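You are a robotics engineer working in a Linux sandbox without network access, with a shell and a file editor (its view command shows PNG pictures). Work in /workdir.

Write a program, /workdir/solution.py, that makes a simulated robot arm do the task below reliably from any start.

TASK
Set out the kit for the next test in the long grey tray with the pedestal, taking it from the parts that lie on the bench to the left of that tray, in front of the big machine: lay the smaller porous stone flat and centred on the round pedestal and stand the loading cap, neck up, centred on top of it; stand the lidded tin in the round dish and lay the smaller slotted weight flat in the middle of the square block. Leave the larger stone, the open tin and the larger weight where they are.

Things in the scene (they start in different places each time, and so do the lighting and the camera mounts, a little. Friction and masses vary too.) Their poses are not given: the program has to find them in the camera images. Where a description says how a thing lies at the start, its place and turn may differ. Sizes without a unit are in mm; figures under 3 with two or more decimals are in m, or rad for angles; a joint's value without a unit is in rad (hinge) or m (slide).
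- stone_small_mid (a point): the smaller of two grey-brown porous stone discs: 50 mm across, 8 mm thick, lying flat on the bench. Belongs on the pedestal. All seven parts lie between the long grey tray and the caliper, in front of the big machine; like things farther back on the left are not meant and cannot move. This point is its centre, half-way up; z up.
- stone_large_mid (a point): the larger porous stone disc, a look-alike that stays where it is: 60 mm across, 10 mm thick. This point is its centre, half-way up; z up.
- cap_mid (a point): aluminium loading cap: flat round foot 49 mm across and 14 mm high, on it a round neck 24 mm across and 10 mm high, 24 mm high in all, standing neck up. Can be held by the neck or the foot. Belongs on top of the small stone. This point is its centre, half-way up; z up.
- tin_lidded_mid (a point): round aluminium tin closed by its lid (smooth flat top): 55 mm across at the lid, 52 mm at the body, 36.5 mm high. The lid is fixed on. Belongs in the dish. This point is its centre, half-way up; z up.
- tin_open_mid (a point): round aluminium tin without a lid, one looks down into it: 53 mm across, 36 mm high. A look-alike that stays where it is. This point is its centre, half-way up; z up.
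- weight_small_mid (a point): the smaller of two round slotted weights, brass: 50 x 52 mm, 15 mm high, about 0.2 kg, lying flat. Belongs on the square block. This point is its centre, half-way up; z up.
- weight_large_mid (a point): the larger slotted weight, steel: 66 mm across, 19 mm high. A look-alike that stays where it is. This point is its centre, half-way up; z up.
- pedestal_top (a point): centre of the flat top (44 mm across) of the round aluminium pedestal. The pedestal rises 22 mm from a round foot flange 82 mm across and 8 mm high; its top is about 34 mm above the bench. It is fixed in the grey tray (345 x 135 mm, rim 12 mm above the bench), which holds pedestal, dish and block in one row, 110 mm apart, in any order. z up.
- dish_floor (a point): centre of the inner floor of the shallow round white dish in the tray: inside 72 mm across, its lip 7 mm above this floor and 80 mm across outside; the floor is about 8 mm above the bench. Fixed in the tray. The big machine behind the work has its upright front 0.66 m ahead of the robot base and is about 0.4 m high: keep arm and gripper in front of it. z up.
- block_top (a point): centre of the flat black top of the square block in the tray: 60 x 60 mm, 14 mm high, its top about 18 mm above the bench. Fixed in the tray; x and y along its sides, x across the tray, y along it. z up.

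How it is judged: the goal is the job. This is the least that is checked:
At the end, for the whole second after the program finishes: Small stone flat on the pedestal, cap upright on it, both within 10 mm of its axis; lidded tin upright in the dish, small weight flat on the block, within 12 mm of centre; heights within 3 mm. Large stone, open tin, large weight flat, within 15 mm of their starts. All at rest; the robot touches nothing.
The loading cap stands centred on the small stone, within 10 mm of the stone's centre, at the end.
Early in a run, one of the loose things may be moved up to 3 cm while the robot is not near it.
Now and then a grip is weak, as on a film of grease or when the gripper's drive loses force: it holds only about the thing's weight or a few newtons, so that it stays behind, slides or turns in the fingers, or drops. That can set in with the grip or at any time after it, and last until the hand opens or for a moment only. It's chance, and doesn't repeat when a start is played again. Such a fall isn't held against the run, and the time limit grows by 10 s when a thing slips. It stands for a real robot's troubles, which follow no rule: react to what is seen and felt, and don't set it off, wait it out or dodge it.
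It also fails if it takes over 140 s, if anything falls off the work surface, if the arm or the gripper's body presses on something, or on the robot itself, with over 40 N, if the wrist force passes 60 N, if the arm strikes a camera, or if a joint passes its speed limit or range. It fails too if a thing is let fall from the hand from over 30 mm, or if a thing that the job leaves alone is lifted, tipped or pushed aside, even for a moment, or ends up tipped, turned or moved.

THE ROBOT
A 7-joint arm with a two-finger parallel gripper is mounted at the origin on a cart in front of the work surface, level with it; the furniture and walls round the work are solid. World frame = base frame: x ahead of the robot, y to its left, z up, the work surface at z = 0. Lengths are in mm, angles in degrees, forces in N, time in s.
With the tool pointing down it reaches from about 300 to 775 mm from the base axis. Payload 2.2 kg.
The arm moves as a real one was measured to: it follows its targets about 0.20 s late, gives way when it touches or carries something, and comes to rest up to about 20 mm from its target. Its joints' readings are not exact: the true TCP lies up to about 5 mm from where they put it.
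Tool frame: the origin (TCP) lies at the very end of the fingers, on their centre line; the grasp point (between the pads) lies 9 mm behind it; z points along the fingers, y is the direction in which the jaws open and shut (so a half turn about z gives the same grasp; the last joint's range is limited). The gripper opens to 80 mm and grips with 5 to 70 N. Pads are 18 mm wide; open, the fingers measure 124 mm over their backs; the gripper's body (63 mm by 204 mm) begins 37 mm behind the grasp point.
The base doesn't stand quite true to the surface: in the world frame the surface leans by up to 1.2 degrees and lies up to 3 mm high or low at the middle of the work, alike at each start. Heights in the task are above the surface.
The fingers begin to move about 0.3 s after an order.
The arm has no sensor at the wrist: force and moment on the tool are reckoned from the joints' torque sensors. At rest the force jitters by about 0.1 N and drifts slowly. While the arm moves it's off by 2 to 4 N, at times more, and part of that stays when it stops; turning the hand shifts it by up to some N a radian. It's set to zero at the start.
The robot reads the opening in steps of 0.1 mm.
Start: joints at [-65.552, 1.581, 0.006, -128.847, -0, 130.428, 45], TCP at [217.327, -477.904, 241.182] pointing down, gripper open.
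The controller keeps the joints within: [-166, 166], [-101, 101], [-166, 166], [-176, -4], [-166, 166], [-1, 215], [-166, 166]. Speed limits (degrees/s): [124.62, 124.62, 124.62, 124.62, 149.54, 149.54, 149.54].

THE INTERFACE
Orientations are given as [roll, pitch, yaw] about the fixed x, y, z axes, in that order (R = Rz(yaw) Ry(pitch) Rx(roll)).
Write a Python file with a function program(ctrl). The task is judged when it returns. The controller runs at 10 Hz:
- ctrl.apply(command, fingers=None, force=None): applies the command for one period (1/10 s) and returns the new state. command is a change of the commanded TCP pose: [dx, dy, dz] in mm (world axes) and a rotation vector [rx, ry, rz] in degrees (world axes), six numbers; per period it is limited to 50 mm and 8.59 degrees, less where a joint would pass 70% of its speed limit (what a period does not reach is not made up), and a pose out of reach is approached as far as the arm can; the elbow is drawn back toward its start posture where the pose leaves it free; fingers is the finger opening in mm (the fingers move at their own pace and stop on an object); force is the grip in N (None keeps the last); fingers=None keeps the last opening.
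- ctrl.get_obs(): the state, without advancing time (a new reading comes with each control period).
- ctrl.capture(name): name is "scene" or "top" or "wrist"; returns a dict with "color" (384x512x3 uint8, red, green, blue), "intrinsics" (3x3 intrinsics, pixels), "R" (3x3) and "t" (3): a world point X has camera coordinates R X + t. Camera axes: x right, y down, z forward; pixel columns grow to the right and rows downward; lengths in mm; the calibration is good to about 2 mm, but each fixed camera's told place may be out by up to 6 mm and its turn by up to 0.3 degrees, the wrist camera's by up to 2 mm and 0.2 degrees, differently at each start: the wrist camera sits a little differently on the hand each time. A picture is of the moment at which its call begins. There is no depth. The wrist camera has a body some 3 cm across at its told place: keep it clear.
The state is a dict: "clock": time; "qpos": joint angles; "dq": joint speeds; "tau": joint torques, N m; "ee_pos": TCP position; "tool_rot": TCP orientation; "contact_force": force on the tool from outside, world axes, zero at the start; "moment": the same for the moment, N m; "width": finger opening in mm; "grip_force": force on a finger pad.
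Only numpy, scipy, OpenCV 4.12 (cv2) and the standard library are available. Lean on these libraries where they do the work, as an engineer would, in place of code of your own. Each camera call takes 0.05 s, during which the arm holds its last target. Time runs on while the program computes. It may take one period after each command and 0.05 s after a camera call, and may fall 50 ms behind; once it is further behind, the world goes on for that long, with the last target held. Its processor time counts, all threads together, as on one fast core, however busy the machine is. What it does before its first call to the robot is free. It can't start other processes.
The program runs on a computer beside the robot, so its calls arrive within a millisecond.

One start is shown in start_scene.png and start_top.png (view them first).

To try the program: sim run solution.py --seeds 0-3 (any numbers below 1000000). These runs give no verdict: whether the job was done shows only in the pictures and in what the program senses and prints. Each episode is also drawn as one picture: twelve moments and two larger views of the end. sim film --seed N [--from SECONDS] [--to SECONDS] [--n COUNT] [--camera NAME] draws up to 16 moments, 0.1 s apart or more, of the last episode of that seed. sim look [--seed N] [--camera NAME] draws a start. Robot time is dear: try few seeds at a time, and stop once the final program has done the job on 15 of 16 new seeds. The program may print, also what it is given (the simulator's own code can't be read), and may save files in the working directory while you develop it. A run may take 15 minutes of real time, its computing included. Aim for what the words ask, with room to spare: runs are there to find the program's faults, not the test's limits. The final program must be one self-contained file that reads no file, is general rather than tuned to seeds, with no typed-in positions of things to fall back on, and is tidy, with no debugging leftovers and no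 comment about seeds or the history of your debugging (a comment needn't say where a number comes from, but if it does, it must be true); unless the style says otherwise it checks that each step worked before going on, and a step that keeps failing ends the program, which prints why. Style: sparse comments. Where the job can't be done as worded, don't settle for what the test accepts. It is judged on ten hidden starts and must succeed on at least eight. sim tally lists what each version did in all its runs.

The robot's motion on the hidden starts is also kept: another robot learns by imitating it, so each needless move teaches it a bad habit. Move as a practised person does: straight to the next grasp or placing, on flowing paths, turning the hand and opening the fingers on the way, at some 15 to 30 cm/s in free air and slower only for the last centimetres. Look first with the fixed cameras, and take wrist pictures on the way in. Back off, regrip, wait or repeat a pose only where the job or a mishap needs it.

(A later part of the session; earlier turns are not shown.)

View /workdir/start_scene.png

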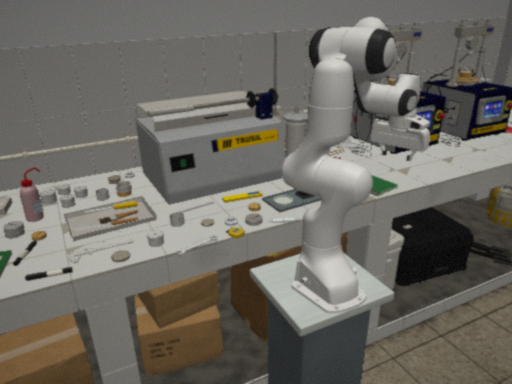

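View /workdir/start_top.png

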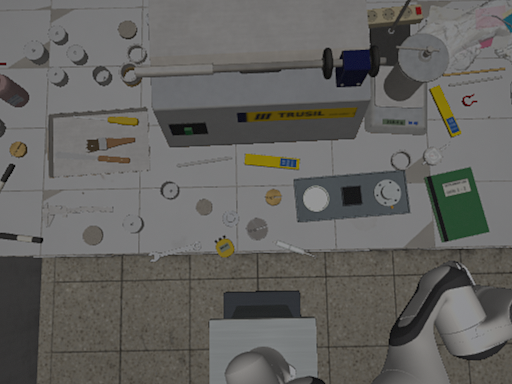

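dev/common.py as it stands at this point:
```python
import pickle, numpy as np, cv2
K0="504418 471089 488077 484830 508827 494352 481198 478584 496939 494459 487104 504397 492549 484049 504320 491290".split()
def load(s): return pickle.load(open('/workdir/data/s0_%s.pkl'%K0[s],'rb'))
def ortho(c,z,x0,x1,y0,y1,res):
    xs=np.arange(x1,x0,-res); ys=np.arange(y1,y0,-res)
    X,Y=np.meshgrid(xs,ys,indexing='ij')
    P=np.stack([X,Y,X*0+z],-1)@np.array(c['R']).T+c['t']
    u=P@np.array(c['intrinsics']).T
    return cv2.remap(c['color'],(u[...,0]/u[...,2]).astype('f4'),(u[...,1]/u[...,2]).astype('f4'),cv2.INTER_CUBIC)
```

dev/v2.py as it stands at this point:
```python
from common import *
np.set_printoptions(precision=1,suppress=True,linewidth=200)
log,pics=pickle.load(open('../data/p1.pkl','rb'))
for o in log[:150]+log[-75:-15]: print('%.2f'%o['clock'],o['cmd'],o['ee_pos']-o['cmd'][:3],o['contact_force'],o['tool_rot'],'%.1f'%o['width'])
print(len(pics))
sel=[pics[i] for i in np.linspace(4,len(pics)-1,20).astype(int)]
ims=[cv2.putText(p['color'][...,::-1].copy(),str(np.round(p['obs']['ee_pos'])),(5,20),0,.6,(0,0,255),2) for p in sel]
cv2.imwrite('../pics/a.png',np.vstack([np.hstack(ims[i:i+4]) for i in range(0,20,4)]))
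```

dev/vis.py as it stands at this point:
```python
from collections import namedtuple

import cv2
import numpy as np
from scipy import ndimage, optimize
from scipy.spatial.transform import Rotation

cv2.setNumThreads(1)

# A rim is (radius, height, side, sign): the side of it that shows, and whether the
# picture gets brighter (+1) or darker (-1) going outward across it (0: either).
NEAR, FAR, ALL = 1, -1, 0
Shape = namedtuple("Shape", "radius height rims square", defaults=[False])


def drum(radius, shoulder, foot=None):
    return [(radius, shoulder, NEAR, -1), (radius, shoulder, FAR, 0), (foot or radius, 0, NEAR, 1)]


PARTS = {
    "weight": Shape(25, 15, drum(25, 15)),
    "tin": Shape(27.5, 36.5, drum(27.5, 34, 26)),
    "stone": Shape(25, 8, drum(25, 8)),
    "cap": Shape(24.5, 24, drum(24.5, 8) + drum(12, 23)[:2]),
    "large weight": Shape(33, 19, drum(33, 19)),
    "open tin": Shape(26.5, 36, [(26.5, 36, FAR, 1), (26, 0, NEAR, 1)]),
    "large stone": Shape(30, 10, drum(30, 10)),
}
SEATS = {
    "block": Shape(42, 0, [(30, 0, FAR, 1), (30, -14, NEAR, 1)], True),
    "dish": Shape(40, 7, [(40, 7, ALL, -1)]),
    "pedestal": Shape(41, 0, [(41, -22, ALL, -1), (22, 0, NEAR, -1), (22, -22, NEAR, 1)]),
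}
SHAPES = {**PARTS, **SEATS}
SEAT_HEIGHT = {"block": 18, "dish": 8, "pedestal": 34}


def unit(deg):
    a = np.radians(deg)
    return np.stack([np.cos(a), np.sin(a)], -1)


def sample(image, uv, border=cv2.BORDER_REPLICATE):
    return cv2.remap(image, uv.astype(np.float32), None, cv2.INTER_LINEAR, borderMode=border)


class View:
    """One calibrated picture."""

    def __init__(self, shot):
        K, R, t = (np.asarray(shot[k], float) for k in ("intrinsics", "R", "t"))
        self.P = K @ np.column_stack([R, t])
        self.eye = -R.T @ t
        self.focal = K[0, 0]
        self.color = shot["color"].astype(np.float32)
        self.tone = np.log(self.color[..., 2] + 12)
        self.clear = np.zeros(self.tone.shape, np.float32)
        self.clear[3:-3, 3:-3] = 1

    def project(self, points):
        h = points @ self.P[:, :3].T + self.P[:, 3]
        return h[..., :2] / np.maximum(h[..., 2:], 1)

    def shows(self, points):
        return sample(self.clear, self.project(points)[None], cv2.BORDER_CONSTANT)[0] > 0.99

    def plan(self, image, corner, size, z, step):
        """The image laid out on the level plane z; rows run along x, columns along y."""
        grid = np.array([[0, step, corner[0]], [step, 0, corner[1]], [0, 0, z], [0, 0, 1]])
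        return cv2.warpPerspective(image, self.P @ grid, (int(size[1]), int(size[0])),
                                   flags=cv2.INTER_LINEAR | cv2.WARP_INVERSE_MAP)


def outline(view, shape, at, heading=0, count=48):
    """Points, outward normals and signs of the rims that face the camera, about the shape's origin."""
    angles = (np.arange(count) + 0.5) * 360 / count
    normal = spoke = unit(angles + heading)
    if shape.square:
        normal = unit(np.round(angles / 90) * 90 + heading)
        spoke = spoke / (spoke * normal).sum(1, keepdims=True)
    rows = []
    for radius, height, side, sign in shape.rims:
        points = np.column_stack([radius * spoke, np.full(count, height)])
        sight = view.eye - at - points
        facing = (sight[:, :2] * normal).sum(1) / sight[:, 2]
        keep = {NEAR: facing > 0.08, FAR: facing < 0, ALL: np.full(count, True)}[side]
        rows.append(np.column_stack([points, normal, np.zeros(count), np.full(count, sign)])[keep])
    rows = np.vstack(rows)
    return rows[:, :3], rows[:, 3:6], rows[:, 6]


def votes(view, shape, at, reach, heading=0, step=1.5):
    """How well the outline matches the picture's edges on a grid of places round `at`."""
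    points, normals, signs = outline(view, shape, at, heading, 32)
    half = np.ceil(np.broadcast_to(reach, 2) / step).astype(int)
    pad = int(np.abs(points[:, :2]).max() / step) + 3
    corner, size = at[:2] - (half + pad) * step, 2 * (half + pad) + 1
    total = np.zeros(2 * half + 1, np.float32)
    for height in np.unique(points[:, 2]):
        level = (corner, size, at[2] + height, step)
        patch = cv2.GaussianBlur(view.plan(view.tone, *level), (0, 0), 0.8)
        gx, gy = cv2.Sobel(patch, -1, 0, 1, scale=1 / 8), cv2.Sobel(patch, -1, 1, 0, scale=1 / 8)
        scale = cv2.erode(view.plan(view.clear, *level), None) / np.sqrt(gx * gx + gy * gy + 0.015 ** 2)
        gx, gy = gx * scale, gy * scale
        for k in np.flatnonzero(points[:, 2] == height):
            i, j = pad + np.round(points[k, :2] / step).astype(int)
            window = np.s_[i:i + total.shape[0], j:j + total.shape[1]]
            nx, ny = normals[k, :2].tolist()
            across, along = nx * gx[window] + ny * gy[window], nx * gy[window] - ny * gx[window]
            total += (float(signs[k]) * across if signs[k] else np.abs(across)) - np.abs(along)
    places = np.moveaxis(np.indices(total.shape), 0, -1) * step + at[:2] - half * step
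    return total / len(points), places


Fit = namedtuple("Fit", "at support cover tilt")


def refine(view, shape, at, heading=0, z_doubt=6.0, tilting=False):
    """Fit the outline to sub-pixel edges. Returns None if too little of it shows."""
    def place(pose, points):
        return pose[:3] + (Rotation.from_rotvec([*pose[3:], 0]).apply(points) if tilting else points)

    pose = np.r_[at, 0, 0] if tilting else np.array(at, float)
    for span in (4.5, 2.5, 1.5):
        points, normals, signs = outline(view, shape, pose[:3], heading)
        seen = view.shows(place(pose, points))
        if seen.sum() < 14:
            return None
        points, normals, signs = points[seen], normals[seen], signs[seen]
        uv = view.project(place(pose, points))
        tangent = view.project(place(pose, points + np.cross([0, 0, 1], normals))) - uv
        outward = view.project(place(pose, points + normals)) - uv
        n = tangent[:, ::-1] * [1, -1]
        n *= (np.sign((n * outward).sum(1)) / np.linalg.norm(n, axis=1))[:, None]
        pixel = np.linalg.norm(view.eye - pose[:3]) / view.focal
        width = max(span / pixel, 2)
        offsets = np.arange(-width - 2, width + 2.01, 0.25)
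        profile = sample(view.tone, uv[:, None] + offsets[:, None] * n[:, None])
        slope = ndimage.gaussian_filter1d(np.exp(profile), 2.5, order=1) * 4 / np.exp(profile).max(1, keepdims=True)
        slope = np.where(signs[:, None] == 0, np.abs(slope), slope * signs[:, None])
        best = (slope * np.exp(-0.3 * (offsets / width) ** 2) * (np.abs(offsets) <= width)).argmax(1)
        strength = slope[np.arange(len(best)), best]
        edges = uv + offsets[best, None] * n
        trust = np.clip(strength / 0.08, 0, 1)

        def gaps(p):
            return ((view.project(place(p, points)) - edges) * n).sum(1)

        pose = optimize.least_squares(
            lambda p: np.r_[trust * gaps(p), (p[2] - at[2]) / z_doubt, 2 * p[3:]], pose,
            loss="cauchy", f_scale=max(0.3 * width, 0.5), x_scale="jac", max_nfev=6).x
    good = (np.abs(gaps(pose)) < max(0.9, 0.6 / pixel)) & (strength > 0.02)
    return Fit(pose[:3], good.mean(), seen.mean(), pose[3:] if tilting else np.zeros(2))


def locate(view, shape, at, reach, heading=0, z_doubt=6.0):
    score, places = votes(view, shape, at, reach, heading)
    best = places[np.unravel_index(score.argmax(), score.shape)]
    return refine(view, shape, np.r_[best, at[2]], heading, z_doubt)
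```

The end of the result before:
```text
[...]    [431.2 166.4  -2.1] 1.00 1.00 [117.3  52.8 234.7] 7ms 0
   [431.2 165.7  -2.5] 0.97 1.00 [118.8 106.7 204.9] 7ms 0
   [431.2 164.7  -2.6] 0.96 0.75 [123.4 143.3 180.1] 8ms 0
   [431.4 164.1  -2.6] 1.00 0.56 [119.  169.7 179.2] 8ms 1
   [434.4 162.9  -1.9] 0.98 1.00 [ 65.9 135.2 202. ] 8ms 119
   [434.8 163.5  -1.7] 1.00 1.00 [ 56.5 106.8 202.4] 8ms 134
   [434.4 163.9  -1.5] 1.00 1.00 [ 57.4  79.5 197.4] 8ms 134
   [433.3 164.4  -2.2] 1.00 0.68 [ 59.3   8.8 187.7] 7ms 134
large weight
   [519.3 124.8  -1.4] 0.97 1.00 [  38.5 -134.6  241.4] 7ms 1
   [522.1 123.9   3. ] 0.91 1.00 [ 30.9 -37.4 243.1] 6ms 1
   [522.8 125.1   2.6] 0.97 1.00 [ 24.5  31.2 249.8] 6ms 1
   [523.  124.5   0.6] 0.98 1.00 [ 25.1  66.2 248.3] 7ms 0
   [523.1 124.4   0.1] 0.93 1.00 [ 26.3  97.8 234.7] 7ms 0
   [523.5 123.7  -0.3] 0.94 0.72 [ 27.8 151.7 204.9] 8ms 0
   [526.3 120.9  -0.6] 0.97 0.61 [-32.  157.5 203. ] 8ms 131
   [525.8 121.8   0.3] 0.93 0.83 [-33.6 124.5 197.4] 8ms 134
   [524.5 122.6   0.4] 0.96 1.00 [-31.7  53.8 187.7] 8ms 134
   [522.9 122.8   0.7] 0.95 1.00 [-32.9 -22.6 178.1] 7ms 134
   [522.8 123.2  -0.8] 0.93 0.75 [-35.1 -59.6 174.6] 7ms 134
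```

```bash
cd /workdir/dev; cat > t2.py <<'E'
from common import *
from vis import *
np.set_printoptions(precision=1,suppress=True,linewidth=200)
log,pics=pickle.load(open('../data/p1.pkl','rb'))
V=[]
for q in pics:
    v=View(q);v.clear[275:]=0
    if V and np.linalg.norm(v.eye-V[-1].eye)<25:continue
    V.append(v)
def test(sh,p):
    p=np.array(p,float);F=[]
    for v in V:
        if not v.shows(p[None]+[0,0,10])[0]:continue
        f=locate(v,sh,p,12,-12.5)
        if f and f.cover>.5 and f.support>.1:F.append([*f.at,f.support])
    F=np.array(F);return '%s %s sup %.3f n%d'%(F[:,:3].mean(0),F[:,:3].std(0),F[:,3].mean(),len(F))
for r in (27,27.5,28,28.5):
  for h in (33,35,36.5):
   for rf in (25,26):
    print('tin',r,h,rf,test(Shape(27.5,36.5,drum(r,h,rf)),(564,222,2)))
for h in (7,8,9,10,11):
  for r,hn in ((12,23),(11,23),(11.5,22),(12,21),(11,24)):
    print('cap',h,r,hn,test(Shape(27.5,36.5,drum(24.5,h)+drum(r,hn)[:2]),(548,15,-2)))
for r in (29,30):
  for h in (0,-1.5):
   for hh in (-12,-14):
    print('block',r,h,hh,test(Shape(42, 0, [(r, h, FAR, 1), (r, hh, NEAR, 1)], True),(474,-384,8)))
E
OMP_NUM_THREADS=1 python3 t2.py
```

```text
tin 27 33 25 [563.3 224.4  12. ] [1.3 4.6 7.8] sup 0.606 n12
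tin 27 33 26 [564.2 223.3   9.4] [1.7 3.  6.6] sup 0.738 n13
tin 27 35 25 [563.7 223.2   8.1] [1.5 2.9 6.3] sup 0.669 n12
tin 27 35 26 [564.4 223.    6.5] [1.9 2.3 6.2] sup 0.811 n12
tin 27 36.5 25 [563.4 223.1   6.5] [1.4 2.9 7.9] sup 0.766 n12
tin 27 36.5 26 [564.  222.2   4.4] [1.8 1.8 7.3] sup 0.844 n12
tin 27.5 33 25 [563.5 224.6  10.3] [1.5 4.7 9.1] sup 0.577 n13
tin 27.5 33 26 [563.7 223.6   9.3] [1.3 2.8 7.2] sup 0.667 n12
tin 27.5 35 25 [563.6 223.2   7. ] [1.4 2.6 6.7] sup 0.622 n12
tin 27.5 35 26 [564.  222.9   7.1] [1.7 2.  5.3] sup 0.808 n12
tin 27.5 36.5 25 [563.4 223.2   7.4] [1.1 2.5 5.1] sup 0.750 n12
tin 27.5 36.5 26 [563.9 222.8   6.1] [1.4 1.6 3.9] sup 0.879 n12
tin 28 33 25 [564.2 222.7   4.5] [1.5 1.8 7.8] sup 0.576 n13
tin 28 33 26 [564.1 222.8   6. ] [1.8 2.5 9.5] sup 0.634 n12
tin 28 35 25 [564.  223.    6.7] [1.7 3.  5.7] sup 0.677 n12
tin 28 35 26 [564.1 223.2   7.3] [1.4 2.4 4.2] sup 0.765 n12
tin 28 36.5 25 [564.1 223.7   6.5] [1.5 3.5 6.3] sup 0.687 n12
tin 28 36.5 26 [564.3 223.1   5.4] [1.4 1.7 3. ] sup 0.840 n12
tin 28.5 33 25 [564.7 222.1   3.3] [2.1 2.3 5.6] sup 0.604 n13
tin 28.5 33 26 [564.8 222.3   4.2] [2.  2.2 5.2] sup 0.643 n12
tin 28.5 35 25 [564.5 222.9   4.2] [2.2 3.8 7.3] sup 0.666 n12
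tin 28.5 35 26 [564.6 223.4   5.2] [2.  3.5 6.8] sup 0.674 n12
tin 28.5 36.5 25 [564.5 223.9   4.4] [2.1 4.4 8.5] sup 0.685 n12
tin 28.5 36.5 26 [564.7 223.4   3.7] [1.8 2.5 5.4] sup 0.726 n12
cap 7 12 23 [548.8  15.8  -2.1] [2.2 1.5 3.8] sup 0.748 n10
cap 7 11 23 [549.9  15.   -5.8] [3.3 3.2 7.4] sup 0.596 n10
cap 7 11.5 22 [548.6  15.3  -1.4] [1.9 2.1 4.8] sup 0.688 n10
cap 7 12 21 [547.8  16.1   2. ] [1.6 1.1 1.9] sup 0.909 n10
cap 7 11 24 [550.4  15.1  -6.4] [4.5 3.4 8.8] sup 0.598 n10
cap 8 12 23 [548.7  16.   -1.9] [2.1 1.2 3.2] sup 0.846 n10
cap 8 11 23 [549.8  15.3  -5.3] [3.2 2.8 6.4] sup 0.614 n10
cap 8 11.5 22 [548.6  15.8  -1.1] [1.9 1.4 3.5] sup 0.777 n10
cap 8 12 21 [547.8  16.1   1.6] [1.7 1.1 1.7] sup 0.902 n10
cap 8 11 24 [550.8  15.7  -8.3] [4.3 3.9 8.6] sup 0.602 n10
cap 9 12 23 [548.5  16.   -1.8] [1.9 1.  2.6] sup 0.893 n10
cap 9 11 23 [549.7  15.3  -6.7] [2.8 2.6 5.3] sup 0.635 n10
cap 9 11.5 22 [548.4  15.8  -1.6] [1.8 1.1 2.8] sup 0.789 n10
cap 9 12 21 [547.7  15.9   1.3] [1.8 1.1 1.3] sup 0.876 n10
cap 9 11 24 [549.5  15.3  -7. ] [2.4 3.2 6.8] sup 0.626 n10
cap 10 12 23 [548.3  16.   -2. ] [1.7 0.9 2.2] sup 0.908 n10
cap 10 11 23 [549.3  15.5  -6.1] [2.5 2.1 4.1] sup 0.640 n10
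cap 10 11.5 22 [548.3  15.7  -2.1] [1.8 0.9 2.3] sup 0.791 n10
cap 10 12 21 [547.8  15.6   0.2] [1.9 0.8 1.4] sup 0.796 n10
cap 10 11 24 [550.1  15.4  -8.8] [3.4 3.2 5.9] sup 0.631 n10
cap 11 12 23 [548.4  15.8  -2.5] [1.8 0.9 1.9] sup 0.846 n10
cap 11 11 23 [548.8  15.7  -5.7] [2.  1.5 3.2] sup 0.660 n10
cap 11 11.5 22 [548.4  15.6  -2.9] [1.8 1.  2.1] sup 0.763 n10
cap 11 12 21 [547.9  15.2  -1.3] [2.  0.8 2.3] sup 0.716 n10
cap 11 11 24 [549.5  15.6  -8.1] [2.7 2.4 4.4] sup 0.608 n10
block 29 0 -12 [ 472.8 -382.7    8.7] [2.  2.3 3.9] sup 0.871 n7
block 29 0 -14 [ 473.2 -382.9    6.4] [1.9 4.3 5.5] sup 0.824 n7
block 29 -1.5 -12 [ 472.6 -382.8   12.3] [3.  1.1 3.1] sup 0.941 n7
block 29 -1.5 -14 [ 472.2 -383.1    9.8] [2.4 2.6 3.9] sup 0.817 n7
block 30 0 -12 [ 473.9 -382.3    2.4] [2.7 4.7 5.7] sup 0.778 n7
block 30 0 -14 [ 473.9 -383.7    1.4] [2.3 4.6 5.7] sup 0.867 n6
block 30 -1.5 -12 [ 473.4 -383.     4.4] [1.8 4.2 3.6] sup 0.887 n7
block 30 -1.5 -14 [ 472.9 -384.3    3.4] [2.1 4.9 4.2] sup 0.883 n7
```

```bash
cd /workdir/dev; cat > t3.py <<'E'
from common import *
from vis import *
log,pics=pickle.load(open('../data/p1.pkl','rb'))
V=[]
for q in pics:
    v=View(q);v.clear[275:]=0
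    if V and np.linalg.norm(v.eye-V[-1].eye)<25:continue
    V.append(v)
def draw(v,sh,at,hd=0,half=45):
    c=v.project(at+[0,0,sh.height/2]);d=np.linalg.norm(v.eye-at);s=450/(2*half*v.focal/d)
    M=np.array([[s,0,225-s*c[0]],[0,s,225-s*c[1]]])
    im=cv2.convertScaleAbs(cv2.warpAffine(v.color,M,(450,450),flags=cv2.INTER_CUBIC),alpha=1.5)[...,::-1].copy()
    for u in v.project(at+outline(v,sh,at,hd)[0]): cv2.circle(im,tuple(np.round((u*s+M[:,2])*4).astype(int)),5,(0,0,255),-1,cv2.LINE_AA,2)
    return im
if __name__=='__main__':
  ims=[]
  for sh,p,n in ((Shape(27.5,36.5,drum(27.5,36.5,26)),(564,222,3),12),(SHAPES['block'],(474,-384,8),4)):
    p=np.array(p,float);o=[]
    for v in V:
        if not v.shows(p[None]+[0,0,10])[0]:continue
        f=locate(v,sh,p,12,-12.5)
        if f:o.append(cv2.putText(draw(v,sh,f.at,-12.5),'%s %.2f'%(f.at.round(1),f.support),(5,20),0,.6,(255,0,0),2))
    ims+=o[-n:]
  cv2.imwrite('../pics/a.png',np.vstack([np.hstack(ims[i:i+4]) for i in range(0,16,4)]))
E
OMP_NUM_THREADS=1 python3 t3.py
```

View /workdir/pics/a.png

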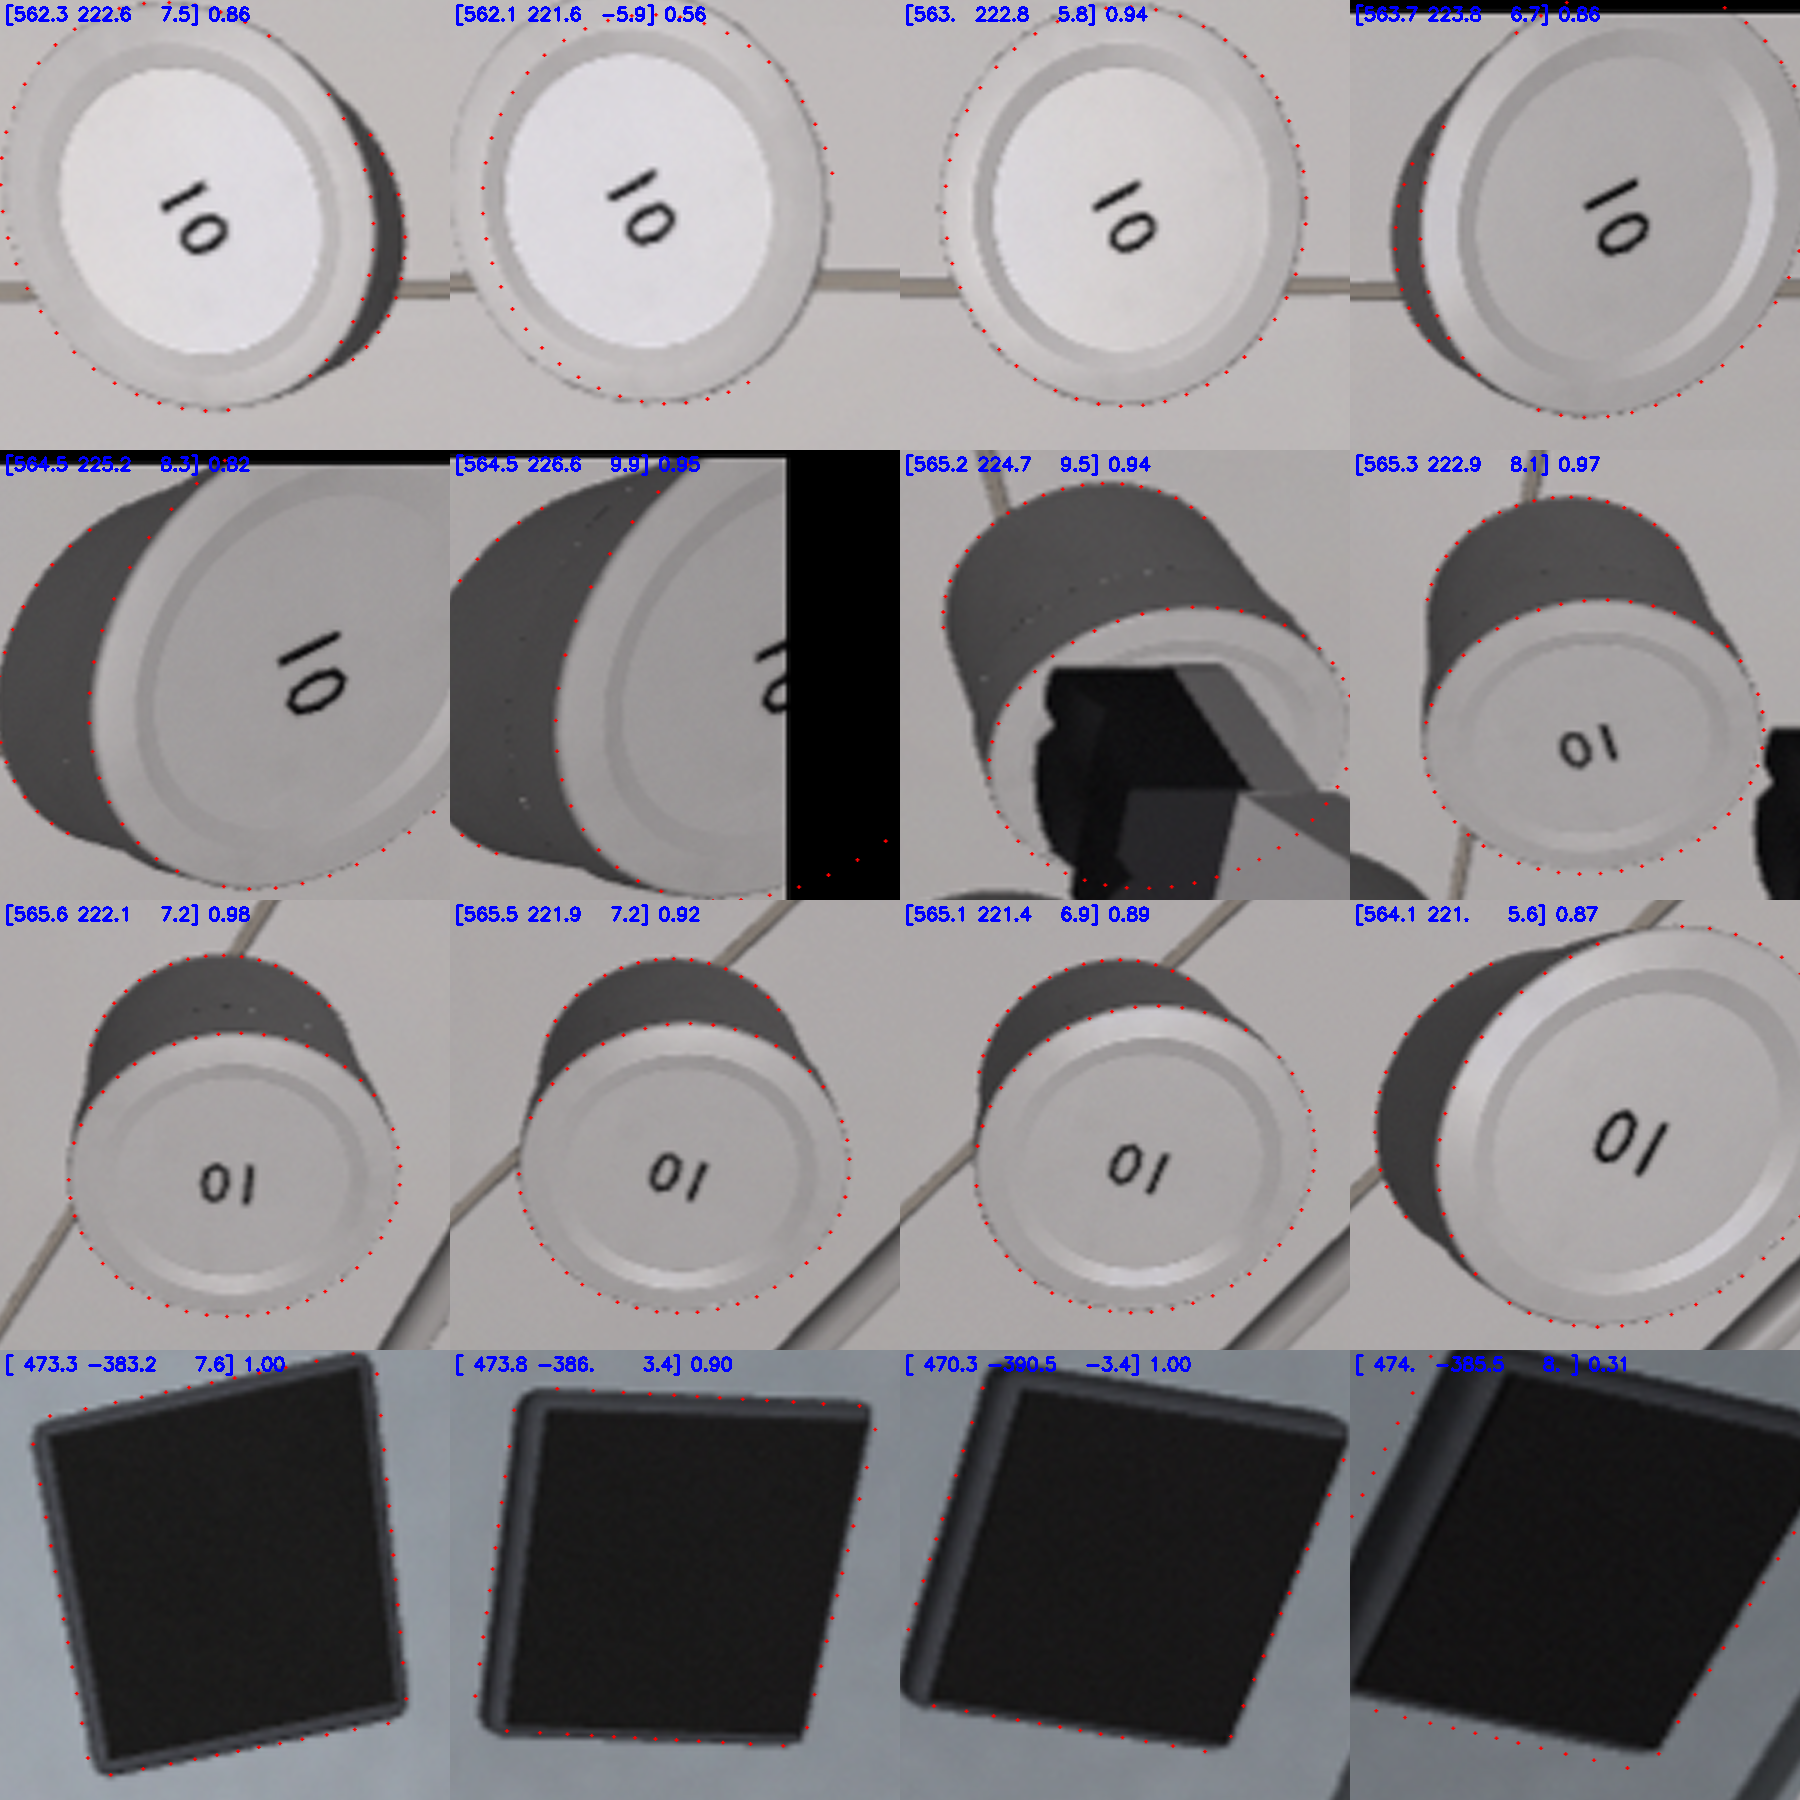

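```bash
cd /workdir/dev; python3 - <<'E'
s=open('vis.py').read()
s=s.replace("drum(27.5, 34, 26)","drum(27.7, 36.5, 26)").replace("drum(24.5, 8) + drum(12, 23)[:2]","drum(24.5, 9) + drum(12, 22.3)[:2]").replace("[(30, 0, FAR, 1), (30, -14, NEAR, 1)]","[(29.4, -1.5, FAR, 1), (29.4, -12, NEAR, 1)]").replace('loss="cauchy"','loss="soft_l1"')
s+='''

class Failure(Exception):
    pass


MAP_CORNER, MAP_SIZE, MAP_STEP = np.array([300.0, -620.0]), (190, 620), 2.0
MAP_XY = np.moveaxis(np.indices(MAP_SIZE), 0, -1) * MAP_STEP + MAP_CORNER
MACHINE_X = 660


def ring_mean(image, inner, outer):
    n = int(outer / MAP_STEP) + 1
    r = np.hypot(*np.mgrid[-n:n + 1, -n:n + 1]) * MAP_STEP
    kernel = ((r >= inner) & (r <= outer)).astype(np.float32)
    return cv2.filter2D(image, -1, kernel / kernel.sum())


def on_map(image, xy):
    cells = (np.asarray(xy) - MAP_CORNER) / MAP_STEP
    return ndimage.map_coordinates(image, np.moveaxis(cells, -1, 0), order=1, mode="nearest")


def bench_map(top):
    """The top picture in plan, in colours relative to the bare bench."""
    plan = top.plan(top.color, MAP_CORNER, MAP_SIZE, 12, MAP_STEP)
    return plan / np.median(plan[40:160:3, 300::3], axis=(0, 1))


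def find_seats(top):
    """Places of the three seats and the heading of the tray."""
    grey = bench_map(top).mean(2)
    dark = 1 - ring_mean(grey, 0, 26) / (ring_mean(grey, 46, 56) + 0.05)
    bright = ring_mean(grey, 24, 38) - ring_mean(grey, 44, 54)
    dark[(MAP_XY[..., 0] < 410) | (MAP_XY[..., 0] > 620) | (MAP_XY[..., 1] > 50)] = 0
    blocks = MAP_XY.reshape(-1, 2)[np.argsort(dark, axis=None)[-40:]]
    headings = np.arange(-35, 35, 0.5)
    rows = np.array([(1, 2), (-1, 1), (-1, -2)])
    rounds = blocks[:, None, None, None] + 110 * rows[:, :, None] * unit(headings + 90)[:, None, None]
    score = on_map(bright, rounds).sum(-1) + on_map(dark, blocks)[:, None, None]
    b, h, r = np.unravel_index(score.argmax(), score.shape)
    if on_map(bright, rounds[b, h, r]).min() < 0.08 or dark.max() < 0.3:
        raise Failure("the tray with block, dish and pedestal is not in the top picture")
    rough = on_map(ring_mean(np.abs(cv2.Laplacian(grey, -1, ksize=3)), 0, 27), rounds[b, h, r])
    dish, pedestal = rounds[b, h, r][np.argsort(rough)]
    seats = {}
    for name, xy in (("block", blocks[b]), ("dish", dish), ("pedestal", pedestal)):
        seats[name] = xy
    return seats, headings[h], (on_map(bright, rounds[b, h, r]), dark.max(), rough)
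'''
open('vis.py','w').write(s)
E
cat > t4.py <<'E'
from common import *
from vis import *
np.set_printoptions(precision=2,suppress=True,linewidth=200)
ims=[]
for s in range(16):
    v=View(load(s)['top']);print(s,find_seats(v))
    m=bench_map(v)
    if s in (2,5,7,11,15,13):
        g=m.mean(2)
        D=cv2.morphologyEx(g,cv2.MORPH_BLACKHAT,np.ones((5,5)))
        L=np.maximum(cv2.morphologyEx(D,cv2.MORPH_OPEN,np.ones((1,17))),cv2.morphologyEx(D,cv2.MORPH_OPEN,np.ones((17,1))))
        a=[np.clip((D-L)*1500,0,255)]
        for k in ('tin','cap'):
            sc,pl=votes(v,SHAPES[k],np.array([488,-2.,0]),(188,618),step=2);a.append(np.clip(np.pad(sc,((0,1),(0,1)))*600,0,255))
        ims.append(np.hstack([cv2.resize(x[::-1,::-1][:,:330],None,fx=1.8,fy=1.8) for x in a]))
cv2.imwrite('../pics/a.png',np.vstack(ims))
E
OMP_NUM_THREADS=1 python3 t4.py
```

View /workdir/pics/a.png

```text
0 ({'block': array([ 474., -378.]), 'dish': array([ 521.62, -163.21]), 'pedestal': array([ 497.81, -270.61])}, np.float64(-12.5), (array([0.3 , 0.32], dtype=float32), np.float32(0.7207521), array([0.18, 0.01], dtype=float32)))
1 ({'block': array([ 504., -184.]), 'dish': array([ 525.93, -291.79]), 'pedestal': array([482.07, -76.21])}, np.float64(11.5), (array([0.4 , 0.26], dtype=float32), np.float32(0.70492387), array([0.01, 0.13], dtype=float32)))
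2 ({'block': array([ 530., -208.]), 'dish': array([ 489.91, -424.32]), 'pedestal': array([ 509.95, -316.16])}, np.float64(-10.5), (array([0.22, 0.39], dtype=float32), np.float32(0.75148964), array([0.16, 0.01], dtype=float32)))
3 ({'block': array([ 484., -144.]), 'dish': array([ 487.84, -253.93]), 'pedestal': array([ 491.68, -363.87])}, np.float64(2.0), (array([0.39, 0.25], dtype=float32), np.float32(0.72282255), array([0.01, 0.21], dtype=float32)))
4 ({'block': array([ 506., -250.]), 'dish': array([ 485.95, -358.16]), 'pedestal': array([ 526.05, -141.84])}, np.float64(-10.5), (array([0.45, 0.27], dtype=float32), np.float32(0.7609785), array([0.02, 0.18], dtype=float32)))
5 ({'block': array([ 482., -386.]), 'dish': array([ 503.09, -167.01]), 'pedestal': array([ 492.54, -276.51])}, np.float64(-5.5), (array([0.32, 0.56], dtype=float32), np.float32(0.7284868), array([0.19, 0.01], dtype=float32)))
6 ({'block': array([ 494., -164.]), 'dish': array([ 484.4 , -383.79]), 'pedestal': array([ 489.2, -273.9])}, np.float64(-2.5), (array([0.26, 0.46], dtype=float32), np.float32(0.532959), array([0.16, 0.01], dtype=float32)))
7 ({'block': array([ 498., -198.]), 'dish': array([ 484.59, -307.18]), 'pedestal': array([ 471.19, -416.36])}, np.float64(-7.0), (array([0.52, 0.28], dtype=float32), np.float32(0.7441596), array([0.01, 0.22], dtype=float32)))
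8 ({'block': array([ 470., -108.]), 'dish': array([ 496.81, -326.36]), 'pedestal': array([ 483.41, -217.18])}, np.float64(7.0), (array([0.42, 0.53], dtype=float32), np.float32(0.7126395), array([0.19, 0.01], dtype=float32)))
9 ({'block': array([ 528., -378.]), 'dish': array([ 513.64, -268.94]), 'pedestal': array([ 499.28, -159.88])}, np.float64(7.5), (array([0.52, 0.26], dtype=float32), np.float32(0.7111018), array([0.01, 0.15], dtype=float32)))
10 ({'block': array([ 530., -164.]), 'dish': array([ 493.69, -380.98]), 'pedestal': array([ 511.84, -272.49])}, np.float64(-9.5), (array([0.33, 0.47], dtype=float32), np.float32(0.62316895), array([0.18, 0.02], dtype=float32)))
11 ({'block': array([ 464., -268.]), 'dish': array([ 485.93, -160.21]), 'pedestal': array([ 442.07, -375.79])}, np.float64(-11.5), (array([0.29, 0.37], dtype=float32), np.float32(0.73027235), array([0.18, 0.01], dtype=float32)))
12 ({'block': array([ 464., -236.]), 'dish': array([ 447.74, -344.79]), 'pedestal': array([ 480.26, -127.21])}, np.float64(-8.5), (array([0.47, 0.37], dtype=float32), np.float32(0.7593144), array([0.01, 0.14], dtype=float32)))
13 ({'block': array([ 494., -320.]), 'dish': array([ 506.45, -210.71]), 'pedestal': array([ 518.9 , -101.41])}, np.float64(-6.5), (array([0.44, 0.26], dtype=float32), np.float32(0.5849066), array([0.01, 0.13], dtype=float32)))
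14 ({'block': array([ 488., -150.]), 'dish': array([ 522.42, -367.29]), 'pedestal': array([ 505.21, -258.65])}, np.float64(9.0), (array([0.24, 0.46], dtype=float32), np.float32(0.7423953), array([0.19, 0.01], dtype=float32)))
15 ({'block': array([ 478., -342.]), 'dish': array([ 521.86, -126.42]), 'pedestal': array([ 499.93, -234.21])}, np.float64(-11.5), (array([0.25, 0.52], dtype=float32), np.float32(0.5501327), array([0.15, 0.01], dtype=float32)))
[ WARN:0@0.898] global loadsave.cpp:1063 imwrite_ Unsupported depth image for selected encoder is fallbacked to CV_8U.
```

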